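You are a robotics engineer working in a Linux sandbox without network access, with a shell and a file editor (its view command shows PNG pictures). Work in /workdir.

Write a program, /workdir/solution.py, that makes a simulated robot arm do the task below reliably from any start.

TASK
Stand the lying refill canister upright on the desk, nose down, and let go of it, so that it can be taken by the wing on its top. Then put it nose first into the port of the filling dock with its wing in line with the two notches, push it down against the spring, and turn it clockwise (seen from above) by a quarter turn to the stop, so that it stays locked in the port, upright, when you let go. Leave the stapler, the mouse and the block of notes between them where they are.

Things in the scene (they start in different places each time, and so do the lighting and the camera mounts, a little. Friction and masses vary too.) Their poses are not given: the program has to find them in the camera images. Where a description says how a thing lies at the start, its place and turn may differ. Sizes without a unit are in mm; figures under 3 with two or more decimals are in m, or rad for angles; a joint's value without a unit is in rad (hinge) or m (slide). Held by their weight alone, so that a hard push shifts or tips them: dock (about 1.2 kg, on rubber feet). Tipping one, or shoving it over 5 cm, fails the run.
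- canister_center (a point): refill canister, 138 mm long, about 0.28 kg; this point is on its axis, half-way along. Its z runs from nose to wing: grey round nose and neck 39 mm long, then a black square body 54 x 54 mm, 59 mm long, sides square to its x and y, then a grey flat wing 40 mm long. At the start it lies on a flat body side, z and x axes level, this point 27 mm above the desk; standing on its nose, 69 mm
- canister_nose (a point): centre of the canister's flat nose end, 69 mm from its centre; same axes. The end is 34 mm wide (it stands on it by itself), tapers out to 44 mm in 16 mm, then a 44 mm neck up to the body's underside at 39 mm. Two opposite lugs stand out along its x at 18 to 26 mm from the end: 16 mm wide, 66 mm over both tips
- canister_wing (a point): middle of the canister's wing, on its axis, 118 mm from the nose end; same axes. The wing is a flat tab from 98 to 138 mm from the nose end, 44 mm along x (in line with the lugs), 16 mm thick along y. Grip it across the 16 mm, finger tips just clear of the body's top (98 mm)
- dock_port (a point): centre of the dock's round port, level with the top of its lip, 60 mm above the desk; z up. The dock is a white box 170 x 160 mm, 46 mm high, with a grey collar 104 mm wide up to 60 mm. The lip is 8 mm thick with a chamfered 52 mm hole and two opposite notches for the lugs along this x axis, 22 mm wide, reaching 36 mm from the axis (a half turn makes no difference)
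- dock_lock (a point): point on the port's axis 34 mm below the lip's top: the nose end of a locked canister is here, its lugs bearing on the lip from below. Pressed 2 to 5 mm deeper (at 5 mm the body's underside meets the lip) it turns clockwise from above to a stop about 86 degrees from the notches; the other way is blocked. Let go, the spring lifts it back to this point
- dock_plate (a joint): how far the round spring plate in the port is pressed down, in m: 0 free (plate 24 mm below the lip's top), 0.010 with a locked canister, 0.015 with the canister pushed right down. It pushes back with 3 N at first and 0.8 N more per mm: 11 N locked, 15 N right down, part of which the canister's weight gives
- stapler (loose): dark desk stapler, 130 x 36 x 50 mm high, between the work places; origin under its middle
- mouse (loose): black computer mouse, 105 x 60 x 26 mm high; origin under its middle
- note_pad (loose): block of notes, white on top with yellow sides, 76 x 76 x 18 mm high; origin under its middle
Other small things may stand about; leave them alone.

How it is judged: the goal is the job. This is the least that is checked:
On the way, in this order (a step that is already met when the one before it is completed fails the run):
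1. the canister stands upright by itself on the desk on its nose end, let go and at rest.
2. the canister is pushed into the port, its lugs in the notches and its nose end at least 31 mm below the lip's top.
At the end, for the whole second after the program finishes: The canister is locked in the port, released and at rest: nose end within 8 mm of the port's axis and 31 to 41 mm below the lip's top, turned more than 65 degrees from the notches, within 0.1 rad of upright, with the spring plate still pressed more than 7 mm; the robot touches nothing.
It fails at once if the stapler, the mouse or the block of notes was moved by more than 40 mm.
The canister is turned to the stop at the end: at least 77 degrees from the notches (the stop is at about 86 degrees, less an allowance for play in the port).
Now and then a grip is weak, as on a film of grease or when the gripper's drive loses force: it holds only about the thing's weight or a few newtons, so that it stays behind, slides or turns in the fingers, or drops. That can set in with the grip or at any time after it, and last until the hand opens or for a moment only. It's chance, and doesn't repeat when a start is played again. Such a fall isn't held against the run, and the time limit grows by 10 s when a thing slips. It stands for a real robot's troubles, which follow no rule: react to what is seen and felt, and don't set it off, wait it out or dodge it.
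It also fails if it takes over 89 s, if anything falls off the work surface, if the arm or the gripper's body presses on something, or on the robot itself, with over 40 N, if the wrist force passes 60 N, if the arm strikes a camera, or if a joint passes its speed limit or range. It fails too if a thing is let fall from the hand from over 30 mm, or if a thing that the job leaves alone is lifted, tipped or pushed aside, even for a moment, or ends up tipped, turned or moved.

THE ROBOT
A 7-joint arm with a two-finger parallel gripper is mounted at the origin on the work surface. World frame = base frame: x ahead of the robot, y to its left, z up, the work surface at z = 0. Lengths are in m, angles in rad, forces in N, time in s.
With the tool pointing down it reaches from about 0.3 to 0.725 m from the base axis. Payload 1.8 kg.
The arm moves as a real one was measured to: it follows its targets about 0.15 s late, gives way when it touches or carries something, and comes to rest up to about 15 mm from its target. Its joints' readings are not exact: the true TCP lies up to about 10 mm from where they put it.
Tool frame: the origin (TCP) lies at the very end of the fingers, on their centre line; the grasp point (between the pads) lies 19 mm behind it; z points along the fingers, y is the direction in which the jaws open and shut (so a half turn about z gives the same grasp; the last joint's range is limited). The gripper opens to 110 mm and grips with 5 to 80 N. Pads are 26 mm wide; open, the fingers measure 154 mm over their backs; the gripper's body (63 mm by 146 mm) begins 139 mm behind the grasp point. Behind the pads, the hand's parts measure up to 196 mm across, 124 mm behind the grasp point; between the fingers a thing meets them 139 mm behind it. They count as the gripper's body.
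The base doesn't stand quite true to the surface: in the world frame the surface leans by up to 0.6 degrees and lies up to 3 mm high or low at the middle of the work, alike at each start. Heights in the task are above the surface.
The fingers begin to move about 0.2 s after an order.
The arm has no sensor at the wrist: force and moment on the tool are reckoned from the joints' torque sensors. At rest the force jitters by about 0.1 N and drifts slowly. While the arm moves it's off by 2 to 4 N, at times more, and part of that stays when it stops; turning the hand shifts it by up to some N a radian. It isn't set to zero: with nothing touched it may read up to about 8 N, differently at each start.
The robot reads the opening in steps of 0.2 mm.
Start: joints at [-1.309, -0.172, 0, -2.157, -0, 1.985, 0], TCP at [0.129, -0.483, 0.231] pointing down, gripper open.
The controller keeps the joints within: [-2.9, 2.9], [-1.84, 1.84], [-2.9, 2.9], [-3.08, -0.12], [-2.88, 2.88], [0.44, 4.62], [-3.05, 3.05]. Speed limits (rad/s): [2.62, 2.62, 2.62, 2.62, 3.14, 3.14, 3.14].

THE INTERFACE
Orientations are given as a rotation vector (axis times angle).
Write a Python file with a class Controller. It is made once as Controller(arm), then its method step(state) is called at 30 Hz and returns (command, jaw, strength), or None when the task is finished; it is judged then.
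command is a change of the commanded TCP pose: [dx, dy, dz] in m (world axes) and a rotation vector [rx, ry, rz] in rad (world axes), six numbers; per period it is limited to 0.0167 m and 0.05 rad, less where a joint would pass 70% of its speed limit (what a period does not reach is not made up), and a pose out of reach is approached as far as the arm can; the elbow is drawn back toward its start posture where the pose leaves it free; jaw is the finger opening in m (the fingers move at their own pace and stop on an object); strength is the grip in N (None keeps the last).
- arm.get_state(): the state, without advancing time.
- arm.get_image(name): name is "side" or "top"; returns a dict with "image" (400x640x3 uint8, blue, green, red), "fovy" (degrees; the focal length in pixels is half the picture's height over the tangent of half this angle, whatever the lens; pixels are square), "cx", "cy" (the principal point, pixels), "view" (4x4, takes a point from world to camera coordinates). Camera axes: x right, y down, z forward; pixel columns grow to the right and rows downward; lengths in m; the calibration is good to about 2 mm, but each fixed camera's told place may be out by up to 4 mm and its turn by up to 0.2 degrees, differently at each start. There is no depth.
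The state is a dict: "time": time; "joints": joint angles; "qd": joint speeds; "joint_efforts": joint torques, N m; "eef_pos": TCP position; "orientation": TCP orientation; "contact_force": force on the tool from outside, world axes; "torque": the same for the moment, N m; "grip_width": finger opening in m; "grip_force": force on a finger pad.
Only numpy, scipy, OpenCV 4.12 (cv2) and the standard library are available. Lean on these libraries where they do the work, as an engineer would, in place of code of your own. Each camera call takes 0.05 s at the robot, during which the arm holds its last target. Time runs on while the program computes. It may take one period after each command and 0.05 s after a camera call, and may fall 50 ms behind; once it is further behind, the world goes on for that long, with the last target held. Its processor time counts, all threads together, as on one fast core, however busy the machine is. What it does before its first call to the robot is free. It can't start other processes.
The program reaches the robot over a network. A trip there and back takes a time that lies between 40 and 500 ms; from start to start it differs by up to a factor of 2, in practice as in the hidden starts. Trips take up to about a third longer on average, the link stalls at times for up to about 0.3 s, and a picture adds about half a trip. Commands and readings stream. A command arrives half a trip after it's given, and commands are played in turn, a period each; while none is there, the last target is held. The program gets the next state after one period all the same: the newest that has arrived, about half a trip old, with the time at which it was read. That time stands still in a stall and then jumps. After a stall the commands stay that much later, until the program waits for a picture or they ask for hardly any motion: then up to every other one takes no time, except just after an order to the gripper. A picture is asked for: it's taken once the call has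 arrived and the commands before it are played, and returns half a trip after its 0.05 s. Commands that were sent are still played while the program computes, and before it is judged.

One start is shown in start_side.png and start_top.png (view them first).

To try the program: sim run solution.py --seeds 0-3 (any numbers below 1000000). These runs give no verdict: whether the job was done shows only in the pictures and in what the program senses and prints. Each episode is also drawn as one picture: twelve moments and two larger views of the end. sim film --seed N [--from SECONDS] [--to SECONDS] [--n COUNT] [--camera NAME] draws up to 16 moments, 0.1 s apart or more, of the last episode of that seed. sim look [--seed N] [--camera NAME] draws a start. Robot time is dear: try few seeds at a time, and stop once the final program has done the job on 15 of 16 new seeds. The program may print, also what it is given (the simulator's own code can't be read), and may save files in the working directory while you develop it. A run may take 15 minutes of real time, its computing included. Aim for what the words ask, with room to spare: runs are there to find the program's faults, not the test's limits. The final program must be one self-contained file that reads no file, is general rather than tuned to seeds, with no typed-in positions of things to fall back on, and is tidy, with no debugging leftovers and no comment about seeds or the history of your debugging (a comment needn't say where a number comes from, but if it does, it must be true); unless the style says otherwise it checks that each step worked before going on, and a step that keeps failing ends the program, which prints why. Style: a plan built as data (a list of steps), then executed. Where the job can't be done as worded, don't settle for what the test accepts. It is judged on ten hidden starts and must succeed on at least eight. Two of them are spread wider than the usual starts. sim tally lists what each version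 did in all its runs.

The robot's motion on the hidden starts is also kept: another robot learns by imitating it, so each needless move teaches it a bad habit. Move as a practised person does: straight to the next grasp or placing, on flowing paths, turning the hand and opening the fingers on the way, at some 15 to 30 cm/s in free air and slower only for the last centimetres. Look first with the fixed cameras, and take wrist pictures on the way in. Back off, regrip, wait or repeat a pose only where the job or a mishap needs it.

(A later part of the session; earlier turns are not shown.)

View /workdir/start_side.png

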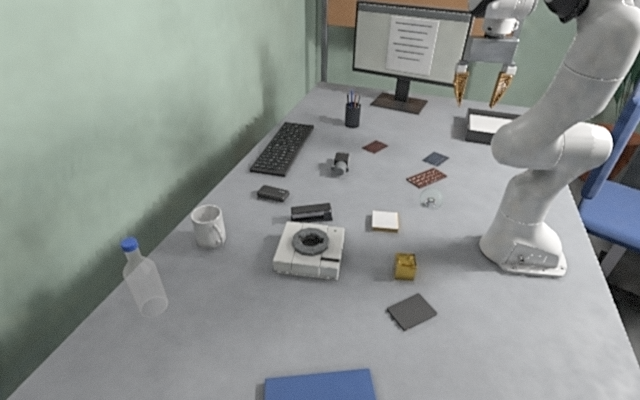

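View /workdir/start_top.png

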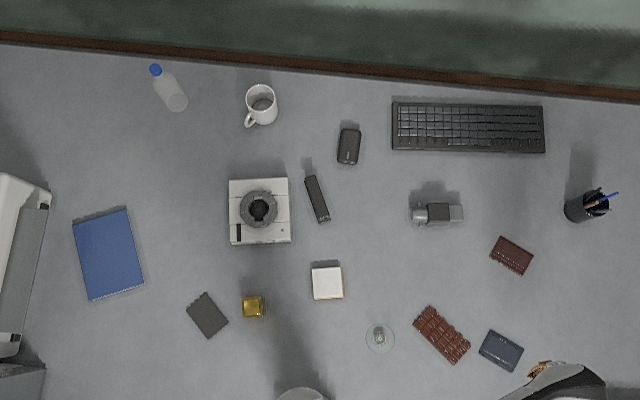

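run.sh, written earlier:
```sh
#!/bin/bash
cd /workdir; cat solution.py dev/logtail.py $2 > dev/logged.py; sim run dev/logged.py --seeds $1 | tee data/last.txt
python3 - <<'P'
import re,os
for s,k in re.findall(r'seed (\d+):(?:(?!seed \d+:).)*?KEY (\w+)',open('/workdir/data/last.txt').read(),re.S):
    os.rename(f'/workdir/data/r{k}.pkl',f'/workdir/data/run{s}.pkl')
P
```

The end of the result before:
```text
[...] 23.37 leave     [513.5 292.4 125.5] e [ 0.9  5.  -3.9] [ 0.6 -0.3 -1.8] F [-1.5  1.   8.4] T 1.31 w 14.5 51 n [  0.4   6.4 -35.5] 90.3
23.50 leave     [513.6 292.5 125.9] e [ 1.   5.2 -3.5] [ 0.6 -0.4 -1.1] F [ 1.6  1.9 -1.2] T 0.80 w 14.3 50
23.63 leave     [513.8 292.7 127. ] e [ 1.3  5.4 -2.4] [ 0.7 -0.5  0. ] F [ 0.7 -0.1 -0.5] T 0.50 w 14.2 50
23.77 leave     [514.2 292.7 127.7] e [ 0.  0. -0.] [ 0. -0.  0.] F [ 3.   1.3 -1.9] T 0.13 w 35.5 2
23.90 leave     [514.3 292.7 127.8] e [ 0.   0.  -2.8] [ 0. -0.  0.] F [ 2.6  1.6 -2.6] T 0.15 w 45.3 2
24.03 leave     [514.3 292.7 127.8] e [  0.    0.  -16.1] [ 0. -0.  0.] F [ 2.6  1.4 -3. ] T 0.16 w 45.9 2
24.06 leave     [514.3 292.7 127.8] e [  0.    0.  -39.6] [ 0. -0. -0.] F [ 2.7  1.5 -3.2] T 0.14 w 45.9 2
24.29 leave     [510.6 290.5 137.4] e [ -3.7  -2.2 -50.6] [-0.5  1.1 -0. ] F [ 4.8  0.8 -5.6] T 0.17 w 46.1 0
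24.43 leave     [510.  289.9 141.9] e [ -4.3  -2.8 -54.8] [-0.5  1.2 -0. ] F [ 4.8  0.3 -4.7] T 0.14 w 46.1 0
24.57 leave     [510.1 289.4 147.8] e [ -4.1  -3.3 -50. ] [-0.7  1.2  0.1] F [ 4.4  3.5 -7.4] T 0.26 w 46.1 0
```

```bash
cd /workdir && wc solution.py && sed -n 1,420p solution.py
```

```bash
cd /workdir && sed -n 420,800p solution.py
```

```bash
cd /workdir && sed -n '800,$p' solution.py; cat dev/run.sh dev/logtail.py dev/ed.py
```

```text
 1353  7787 66984 solution.py
"""Stand the refill canister up, take it by its wing and lock it into the filling dock.

Things are found by fitting their known shapes to the two fixed cameras. All
places are kept in the scene frame: x and y as the top camera has them, z above
the desk. The orange fingers show how far the arm's own readings are off from
that frame. The job is a list of steps (see PLANS); each step checks its result,
and after a mishap the canister is looked for again and a new list is made.
"""
from collections import Counter, deque, namedtuple
from itertools import product

import cv2
import numpy as np
from scipy import ndimage
from scipy.spatial import ConvexHull
from scipy.spatial.transform import Rotation as Rot
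from scipy.spatial.transform import Slerp

cv2.setNumThreads(1)

DT = 1 / 30
X, Y, Z = np.eye(3)

HALF_LENGTH = 0.069         # canister centre to its nose end, and to the wing's end
HALF_BODY = 0.027
BODY_TOP = 0.029            # above the canister's centre
LIP_HEIGHT = 0.060
LUGS_ON_LIP = 0.018         # depths of the nose end below the lip's top
ON_PLATE = 0.024
LOCKED = 0.034
RIGHT_DOWN = 0.039
STOP_ANGLE = np.radians(86)
WEIGHT = 2.7
DESK_LEAN = np.array([0.0, 0.0062, 0.0])    # the desk's rise per m in the arm's frame, measured by touch

PAD_OFFSET = 0.019          # grasp point behind the TCP
TIP_CLEARANCE = 0.007       # finger tips above the body's top when holding the wing
BODY_OPENING = 0.090
WING_OPENING = 0.046
GRIP = 50.0

FAST, NEAR, SLOW = 0.28, 0.12, 0.04     # m/s
TURN_RATE = 1.0                         # rad/s
BUMP_FORCE = 18.0
PRESS_FORCE = 18.0
STOP_TORQUE = 0.45          # N m; the dock itself starts to turn at about twice this
BLOCKED_TORQUE = 0.75

GOOD_LIKENESS = 0.42        # enough to find the canister anywhere
FAIR_LIKENESS = 0.28        # enough where it is expected
MAX_TRIES = 4
TIME_LIMIT = 87.0


class Mishap(Exception):
    """A step's check failed."""


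# ------------------------------------------------------------------ geometry

def rot(axis, angle):
    return Rot.from_rotvec(np.asarray(axis) * angle).as_matrix()


def unit(v):
    return v / (np.linalg.norm(v, axis=-1, keepdims=True) + 1e-12)


def flat(v):
    return v * np.array([1, 1, 0])


def wrap(angle, period=2 * np.pi):
    return (angle + period / 2) % period - period / 2


def heading(v):
    return np.arctan2(v[1], v[0])


def grid(half, step, u=X, v=Y):
    ticks = np.arange(-half, half + step / 2, step)
    return (ticks[:, None, None] * u + ticks[:, None] * v).reshape(-1, 3)


def corners(low, high):
    return np.array(list(product(*zip(low, high))), float)


class Pose:
    """A rigid transform: position p and rotation matrix R."""

    def __init__(self, p, R):
        self.p, self.R = np.array(p, float), np.array(R, float)

    def __matmul__(self, other):
        return Pose(self.p + self.R @ other.p, self.R @ other.R)

    def inv(self):
        return Pose(-self.R.T @ self.p, self.R.T)

    def apply(self, points):
        return np.asarray(points) @ self.R.T + self.p

    def shifted(self, d):
        return Pose(self.p + d, self.R)

    def at_height(self, z):
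        return Pose([*self.p[:2], z], self.R)

    def turned(self, axis, angle):
        return Pose(self.p, rot(axis, angle) @ self.R)

    def moved(self, twist):
        return Pose(self.p + twist[:3], rot(twist[3:], 1) @ self.R)

    def twist_to(self, other):
        return np.r_[other.p - self.p, Rot.from_matrix(other.R @ self.R.T).as_rotvec()]

    def towards(self, other, share):
        return self.moved(share * self.twist_to(other))


def tool_pose(tip, along, jaw):
    jaw = unit(jaw - along * (jaw @ along))
    return Pose(tip, np.array([np.cross(jaw, along), jaw, along]).T)


def tilt(canister):
    return np.arccos(np.clip(canister.R[2, 2], -1, 1))


def righted(canister):
    """The same place, turned upright the shortest way."""
    return canister.turned(unit(np.cross(canister.R[:, 2], Z)), tilt(canister))


# -------------------------------------------------------------------- shapes

class Shape:
    """Convex solids that hide things, and points sampled along their edges."""
    SPACING = 0.005

    def __init__(self):
        self.hulls, self.rows = [], []

    def edge(self, a, b, n1, n2, tone, smooth=False, radius=0.0):
        """n1, n2: normals of the faces that meet; tone: -1 darker, +1 lighter than what is behind."""
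        count = max(1, round(np.linalg.norm(b - a) / self.SPACING))
        for s in (np.arange(count) + 0.5) / count:
            self.rows.append(np.r_[a + s * (b - a), unit(b - a), n1, n2, tone, smooth, radius])

    def box(self, low, high, tone=0, radius=0.0):
        """A box whose edges are rounded to a radius."""
        ends, axes = np.array([low, high]), np.eye(3)
        self.hulls.append(corners(low, high))
        for k, u, v in product(range(3), (0, 1), (0, 1)):
            i, j = (k + 1) % 3, (k + 2) % 3
            foot = axes[i] * ends[u, i] + axes[j] * ends[v, j]
            self.edge(foot + axes[k] * (ends[0, k] + radius / 2), foot + axes[k] * (ends[1, k] - radius / 2),
                      axes[i] * (2 * u - 1), axes[j] * (2 * v - 1), tone, radius=radius)

    def cone(self, r0, z0, r1, z1, rims, tone=0, sides=24):
        angles = np.linspace(0, 2 * np.pi, sides + 1)
        ring = np.c_[np.cos(angles), np.sin(angles), 0 * angles]
        low, high = r0 * ring + z0 * Z, r1 * ring + z1 * Z
        self.hulls.append(np.r_[low[:-1:2], high[:-1:2]])
        normals = unit(unit(ring[:-1] + ring[1:]) * (z1 - z0) - (r1 - r0) * Z)
        for k, normal in enumerate(normals):
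            self.edge(low[k], high[k], normal, normals[k - 1], tone, smooth=True)
            if "low" in rims:
                self.edge(low[k], low[k + 1], normal, -Z, tone)
            if "high" in rims:
                self.edge(high[k], high[k + 1], normal, Z, tone)

    def finish(self):
        rows = np.array(self.rows)
        self.points, self.along, self.n1, self.n2 = np.split(rows[:, :12], 4, axis=1)
        self.tone, self.smooth, self.radius = rows[:, 12], rows[:, 13] > 0, rows[:, 14:]
        self.solids = [np.unique(ConvexHull(hull).equations.round(7), axis=0) for hull in self.hulls]
        self.corners = np.concatenate(self.hulls)
        return self

    def hides(self, points, eye):
        """Which points (in this shape's frame) have one of its solids between them and the eye."""
        hidden = np.zeros(len(points), bool)
        rays = unit(eye - points)
        for planes in self.solids:
            rate = planes[:, :3] @ rays.T + 1e-12
            reach = -(planes[:, :3] @ points.T + planes[:, 3:] + 3e-4) / rate
            enter = np.where(rate < 0, reach, 0).max(0)
            hidden |= np.maximum(enter, 0) < np.where(rate > 0, reach, np.inf).min(0)
        return hidden


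def canister_shape():
    shape = Shape()
    shape.box([-.027, -.027, -.030], [.027, .027, .029], tone=-1, radius=.007)
    shape.box([-.022, -.008, .029], [.022, .008, .069], radius=.003)
    shape.cone(.017, -.069, .022, -.053, rims=("low",))
    shape.cone(.022, -.053, .022, -.030, rims=("high",))
    shape.box([.021, -.008, -.051], [.033, .008, -.043], radius=.003)
    shape.box([-.033, -.008, -.051], [-.021, .008, -.043], radius=.003)
    return shape.finish()


def canister_skin():
    """Points well inside the canister's faces: place, normal, and 1 on grey, 0 on black."""
    rows = []
    for k, u, z in product(range(4), (-.018, 0, .018), (-.021, -.007, .007, .020)):
        R = rot(Z, k * np.pi / 2)
        rows.append(np.r_[R @ [u, .027, z], R @ Y, 0])
    for side, u in product((-1, 1), (-.014, 0, .014)):
        rows += [np.r_[u, side * .008, z, side * Y, 1] for z in (.042, .052, .062)]
        rows += [np.r_[u, side * .019, .029, Z, 0], np.r_[u, side * .002, .069, Z, 1]]
    for k, (r, z) in product(range(12), ((.022, -.04), (.022, -.05), (.020, -.06))):
        normal = rot(Z, k * np.pi / 6) @ X
        rows.append(np.r_[r * normal + z * Z, normal, 1])
    return np.array(rows)


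def dock_shape():
    shape = Shape()
    shape.box([-.085, -.080, -.060], [.085, .080, -.014], tone=1)
    shape.rows = [row for row in shape.rows if row[2] > -.05]
    shape.cone(.051, -.014, .051, 0, rims=("low", "high"), tone=-1, sides=48)
    return shape.finish()


CANISTER, SKIN, DOCK = canister_shape(), canister_skin(), dock_shape()
FINGER = np.array([[x, y, z] for x in (-.011, .011)
                   for y, z in ((0, 0), (.004, 0), (.038, -.074), (.039, -.117), (0, -.117))])
FINGER_MOUNT = corners([-.014, .013, -.158], [.014, .040, -.117])
BALL = unit(np.array([d for d in product((-1, 0, 1), repeat=3) if any(d)]))

LYING = Pose(HALF_BODY * Z, np.array([Y, Z, X]).T)
ON_LUG = Pose(0.0295 * Z, rot(Y, 0.08) @ np.array([Z, -Y, X]).T)
STANDING = Pose(HALF_LENGTH * Z, np.eye(3))


def lowest(canister):
    return canister.apply(CANISTER.corners)[:, 2].min()


def resting(canister):
    """The same pose, moved straight up or down to touch the desk."""
    return canister.shifted(-lowest(canister) * Z)


# ---------------------------------------------------------------- kinematics

LINKS = [(0, .333, 0), (0, 0, -1), (0, .316, 1), (.0825, 0, 1), (-.0825, .384, -1), (0, 0, 1), (.088, 0, 1)]
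TOOL_LENGTH = 0.3483        # from the last joint's frame to the TCP
HAND_LENGTH = 0.2413        # from the flange to the TCP
Q_LOW = np.array([-2.9, -1.84, -2.9, -3.08, -2.88, 0.44, -3.05])
Q_HIGH = np.array([2.9, 1.84, 2.9, -0.12, 2.88, 4.62, 3.05])
Q_REST = np.array([-1.309, -0.172, 0, -2.157, 0, 1.985, 0])
Q_SPEED = np.array([2.62, 2.62, 2.62, 2.62, 3.14, 3.14, 3.14])
ELBOW_PULL = np.array([0, 1, 1, 1, 1, 1, 0]) * 0.6                  # towards Q_REST, 1/s
# The arm behaves like springs in its joints and at its flange, held back by joint friction.
JOINT_SPRINGS = np.array([40, 30, 50, 25, 35, 25, 10])              # N m/rad
FLANGE_SPRINGS = np.array([750, 750, 750, 15, 15, 15])              # N/m and N m/rad
FRICTION = np.array([0.9, 1.5, 1.2, 1.15, 0.95, 0.9, 0.42])         # N m


def joint_frames(q):
    """The seven joint frames for a batch of postures: (postures, 7, 4, 4)."""
    frames, T = [], np.eye(4)
    for (a, d, twist), c, s in zip(LINKS, np.cos(q.T), np.sin(q.T)):
        spin = np.tile(np.eye(4), (len(q), 1, 1))
        spin[:, 0, 0], spin[:, 0, 1], spin[:, 1, 0], spin[:, 1, 1], spin[:, 2, 3] = c, -s, s, c, d
        along = 1 - abs(twist)
        T = T @ np.array([[1, 0, 0, a], [0, along, -twist, 0], [0, twist, along, 0], [0, 0, 0, 1]]) @ spin
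        frames.append(T)
    return np.stack(frames, axis=1)


def joint_motion(q, twists, seconds):
    """For a batch of postures: the joint changes that make the twists, and the Jacobians."""
    frames = joint_frames(q)
    axes, origins = frames[..., :3, 2], frames[..., :3, 3]
    tip = origins[:, 6] + TOOL_LENGTH * axes[:, 6]
    Jt = np.concatenate([np.cross(axes, tip[:, None] - origins), axes], axis=2)
    J = Jt.transpose(0, 2, 1)
    pull = (ELBOW_PULL * seconds * (Q_REST - q))[..., None]
    return (pull + Jt @ np.linalg.solve(J @ Jt + 4e-4 * np.eye(6), twists[..., None] - J @ pull))[..., 0], J


def spring_lead(J, tool, torques):
    """How far the command must lead the tool for the arm's springs to give these joint torques."""
    at_flange = np.r_[J[:3] + np.cross(J[3:].T, -HAND_LENGTH * tool.R[:, 2]).T, J[3:]]
    return J @ np.linalg.solve(np.diag(JOINT_SPRINGS) + (at_flange.T * FLANGE_SPRINGS) @ at_flange, torques)


def sweep(start, end):
    """Poses from start to end in a line, bowed outwards if that passes close to the base; the hand leans late."""
    middle = flat(start.p + end.p) / 2
    shortfall = min(0.5, np.linalg.norm(flat(start.p)), np.linalg.norm(flat(end.p)) + 0.05) - np.linalg.norm(middle)
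    bow = max(shortfall, 0) * unit(middle)
    level = tool_pose(end.p, -Z, end.R[:, 1]) if np.linalg.norm(end.p - start.p) > 0.3 else end
    return [(start.towards(level, s) @ level.inv() @ level.towards(end, s ** 3)).shifted(4 * s * (1 - s) * bow)
            for s in (0.25, 0.5, 0.75)] + [end]


def route_costs(q, start, routes, steps):
    """Follow each route (equally long lists of tool poses) as the arm would, and rate it."""
    q = np.tile(q, (len(routes), 1))
    p, R = np.tile(start.p, (len(q), 1)), Rot.from_matrix(np.tile(start.R, (len(q), 1, 1)))
    travel, strain = np.zeros(len(q)), np.zeros(len(q))
    for goals in zip(*routes):
        shift = (np.array([goal.p for goal in goals]) - p) / steps
        turn = Rot.from_rotvec((Rot.from_matrix([goal.R for goal in goals]) * R.inv()).as_rotvec() / steps)
        seconds = np.maximum(np.linalg.norm(shift, axis=1) / FAST, turn.magnitude() / TURN_RATE)[:, None]
        for k in range(steps + 1):
            if k < steps:
                p, R = p + shift, turn * R
            frames = joint_frames(q)
            origins = frames[..., :3, 3]
            tip = origins[:, 6] + TOOL_LENGTH * frames[:, 6, :3, 2]
            miss = np.c_[p - tip, (R * Rot.from_matrix(frames[:, 6, :3, :3]).inv()).as_rotvec()]
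            dq = joint_motion(q, miss, seconds * (k < steps))[0]
            q = np.clip(q + np.clip(dq, -0.5, 0.5), Q_LOW, Q_HIGH)
            travel += np.linalg.norm(dq, axis=1)
            margin = np.minimum(q - Q_LOW, Q_HIGH - q).min(1)
            strain = np.maximum(strain, 40 * np.maximum(0.25 - margin, 0)
                                + 8 * np.maximum(q[:, 3] + 1.1, 0) + 6 * np.maximum(np.abs(q[:, 2]) - 1.2, 0)
                                + 60 * np.maximum(0.22 - origins[:, 4:, 2].min(1), 0)
                                + 60 * np.maximum(0.25 - np.linalg.norm(origins[:, 4:, :2], axis=2).min(1), 0))
        strain += 500 * np.maximum(np.linalg.norm(miss[:, :3], axis=1) - 0.012, 0)
    return travel + strain


def robot_parts(tool, width, q):
    """Convex pieces of the robot: (corner points, whether the piece is an orange finger)."""
    parts = []
    for side, piece in product((-1, 1), (FINGER, FINGER_MOUNT)):
        parts.append((tool.apply((piece + width / 2 * Y) * [1, side, 1]), piece is FINGER))
    parts.append((tool.apply(corners([-.032, -.073, -.232], [.032, .073, -.158])), False))
    frames = [Pose(T[:3, 3], T[:3, :3]) for T in joint_frames(q[None])[0]]
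    shoulder, upper, elbow, wrist = frames[1:5]
    for a, b, radius in ((tool.apply(-.27 * Z), tool.apply(-.39 * Z), .05),
                         (tool.apply(-.35 * Z), wrist.p, .06),
                         (wrist.apply(.075 * Y), wrist.apply([0, .06, -.17]), .06),
                         (wrist.apply([0, .02, -.2]), wrist.apply(-.36 * Z), .07),
                         (elbow.apply(-.06 * Z), elbow.apply(.06 * Z), .08),
                         (upper.p, shoulder.p, .09)):
        parts.append((np.r_[a + radius * BALL, b + radius * BALL], False))
    return parts


# -------------------------------------------------------------------- vision

NO_SLIDE = np.zeros((1, 3))
ON_DESK = np.array([.02, .02, 1e-4, 1e-3, 1e-3, .3])
ANYWHERE = np.array([.01, .01, .01, .2, .2, .2])


class View:
    """One picture with its calibration; `shift` corrects the camera's told place."""

    def __init__(self, shot, shift=np.zeros(3)):
        self.R = shot["view"][:3, :3]
        self.eye = -self.R.T @ shot["view"][:3, 3] + shift
        self.f = shot["image"].shape[0] / 2 / np.tan(np.radians(shot["fovy"]) / 2)
        self.centre = np.array([shot["cx"], shot["cy"]])
        self.raw = cv2.cvtColor(shot["image"], cv2.COLOR_BGR2GRAY)
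        grey = self.raw.astype(np.float32)
        grey = cv2.GaussianBlur(grey, (0, 0), 0.6) / (cv2.blur(grey, (101, 101)) + 20)
        slopes = [cv2.Scharr(grey, cv2.CV_32F, *d, scale=1 / 32) for d in ((1, 0), (0, 1))]
        self.layers = cv2.merge([*slopes, np.ones_like(grey), grey])    # slopes, uncovered, brightness
        blue, _, red = cv2.split(shot["image"].astype(np.float32))
        self.orange = np.clip(((red - blue) / (red + blue + 30) - 0.03) / 0.17, 0, 1)
        self.blockers = []      # (shape, pose) of things that may hide others
        self.reading = None     # the arm's own tool pose as the picture was taken

    def project(self, points):
        local = (points - self.eye) @ self.R.T
        return self.f * local[..., :2] / np.maximum(local[..., 2:], 0.05) + self.centre

    def sample(self, pixels, image=None):
        return cv2.remap(self.layers if image is None else image, pixels.astype(np.float32), None, cv2.INTER_LINEAR)

    def darkness(self):
        """Brightness as a share of the surrounding desk's."""
        desk = cv2.medianBlur(self.raw, 71) + np.float32(1)
        return cv2.erode(cv2.GaussianBlur(self.raw.astype(np.float32), (0, 0), 2) / desk, np.ones((3, 3)))

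    def range_to(self, points):
        return np.linalg.norm(np.reshape(points, (-1, 3)).mean(0) - self.eye)

    @staticmethod
    def fill(image, pixels, value):
        cv2.fillConvexPoly(image, cv2.convexHull(np.rint(pixels * 16).astype(np.int32)), value, shift=4)

    def cover(self, parts, place):
        """Leave out the pixels where the robot is in front of a place."""
        mask = np.zeros(self.raw.shape, np.uint8)
        fingers = mask.copy()
        for points, orange in parts:
            if orange:
                self.fill(fingers, self.project(points), 1)
            elif self.range_to(points) < self.range_to(place):
                self.fill(mask, self.project(points), 1)
        mask |= cv2.dilate(fingers, np.ones((11, 11))) & (cv2.blur(self.orange, (3, 3)) > 0.6)
        self.layers[..., 2] = 1 - cv2.dilate(mask, np.ones((3, 3)))

    def find_fingers(self, parts, place, zoom=3, half=50, reach=9):
        """How far the fingers near a place are seen from where they should be, and how doubtful that is."""
        middle = self.project(place)
        size, border = 2 * half * zoom, reach * zoom
        to_patch = np.c_[zoom * np.eye(2), half * zoom - zoom * middle]
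        seen = cv2.warpAffine(self.orange, to_patch, (size, size))
        drawn = np.zeros_like(seen)
        for points, orange in sorted(parts, key=lambda part: -self.range_to(part[0])):
            self.fill(drawn, (self.project(points) - middle + half) * zoom, float(orange))
        drawn = cv2.GaussianBlur(drawn, (0, 0), 0.8 * zoom)[border:-border, border:-border]
        if drawn.sum() < 220 * zoom ** 2:
            return None
        _, best, _, where = cv2.minMaxLoc(cv2.matchTemplate(seen, drawn, cv2.TM_CCOEFF_NORMED))
        offset = (np.array(where) - border) / zoom
```

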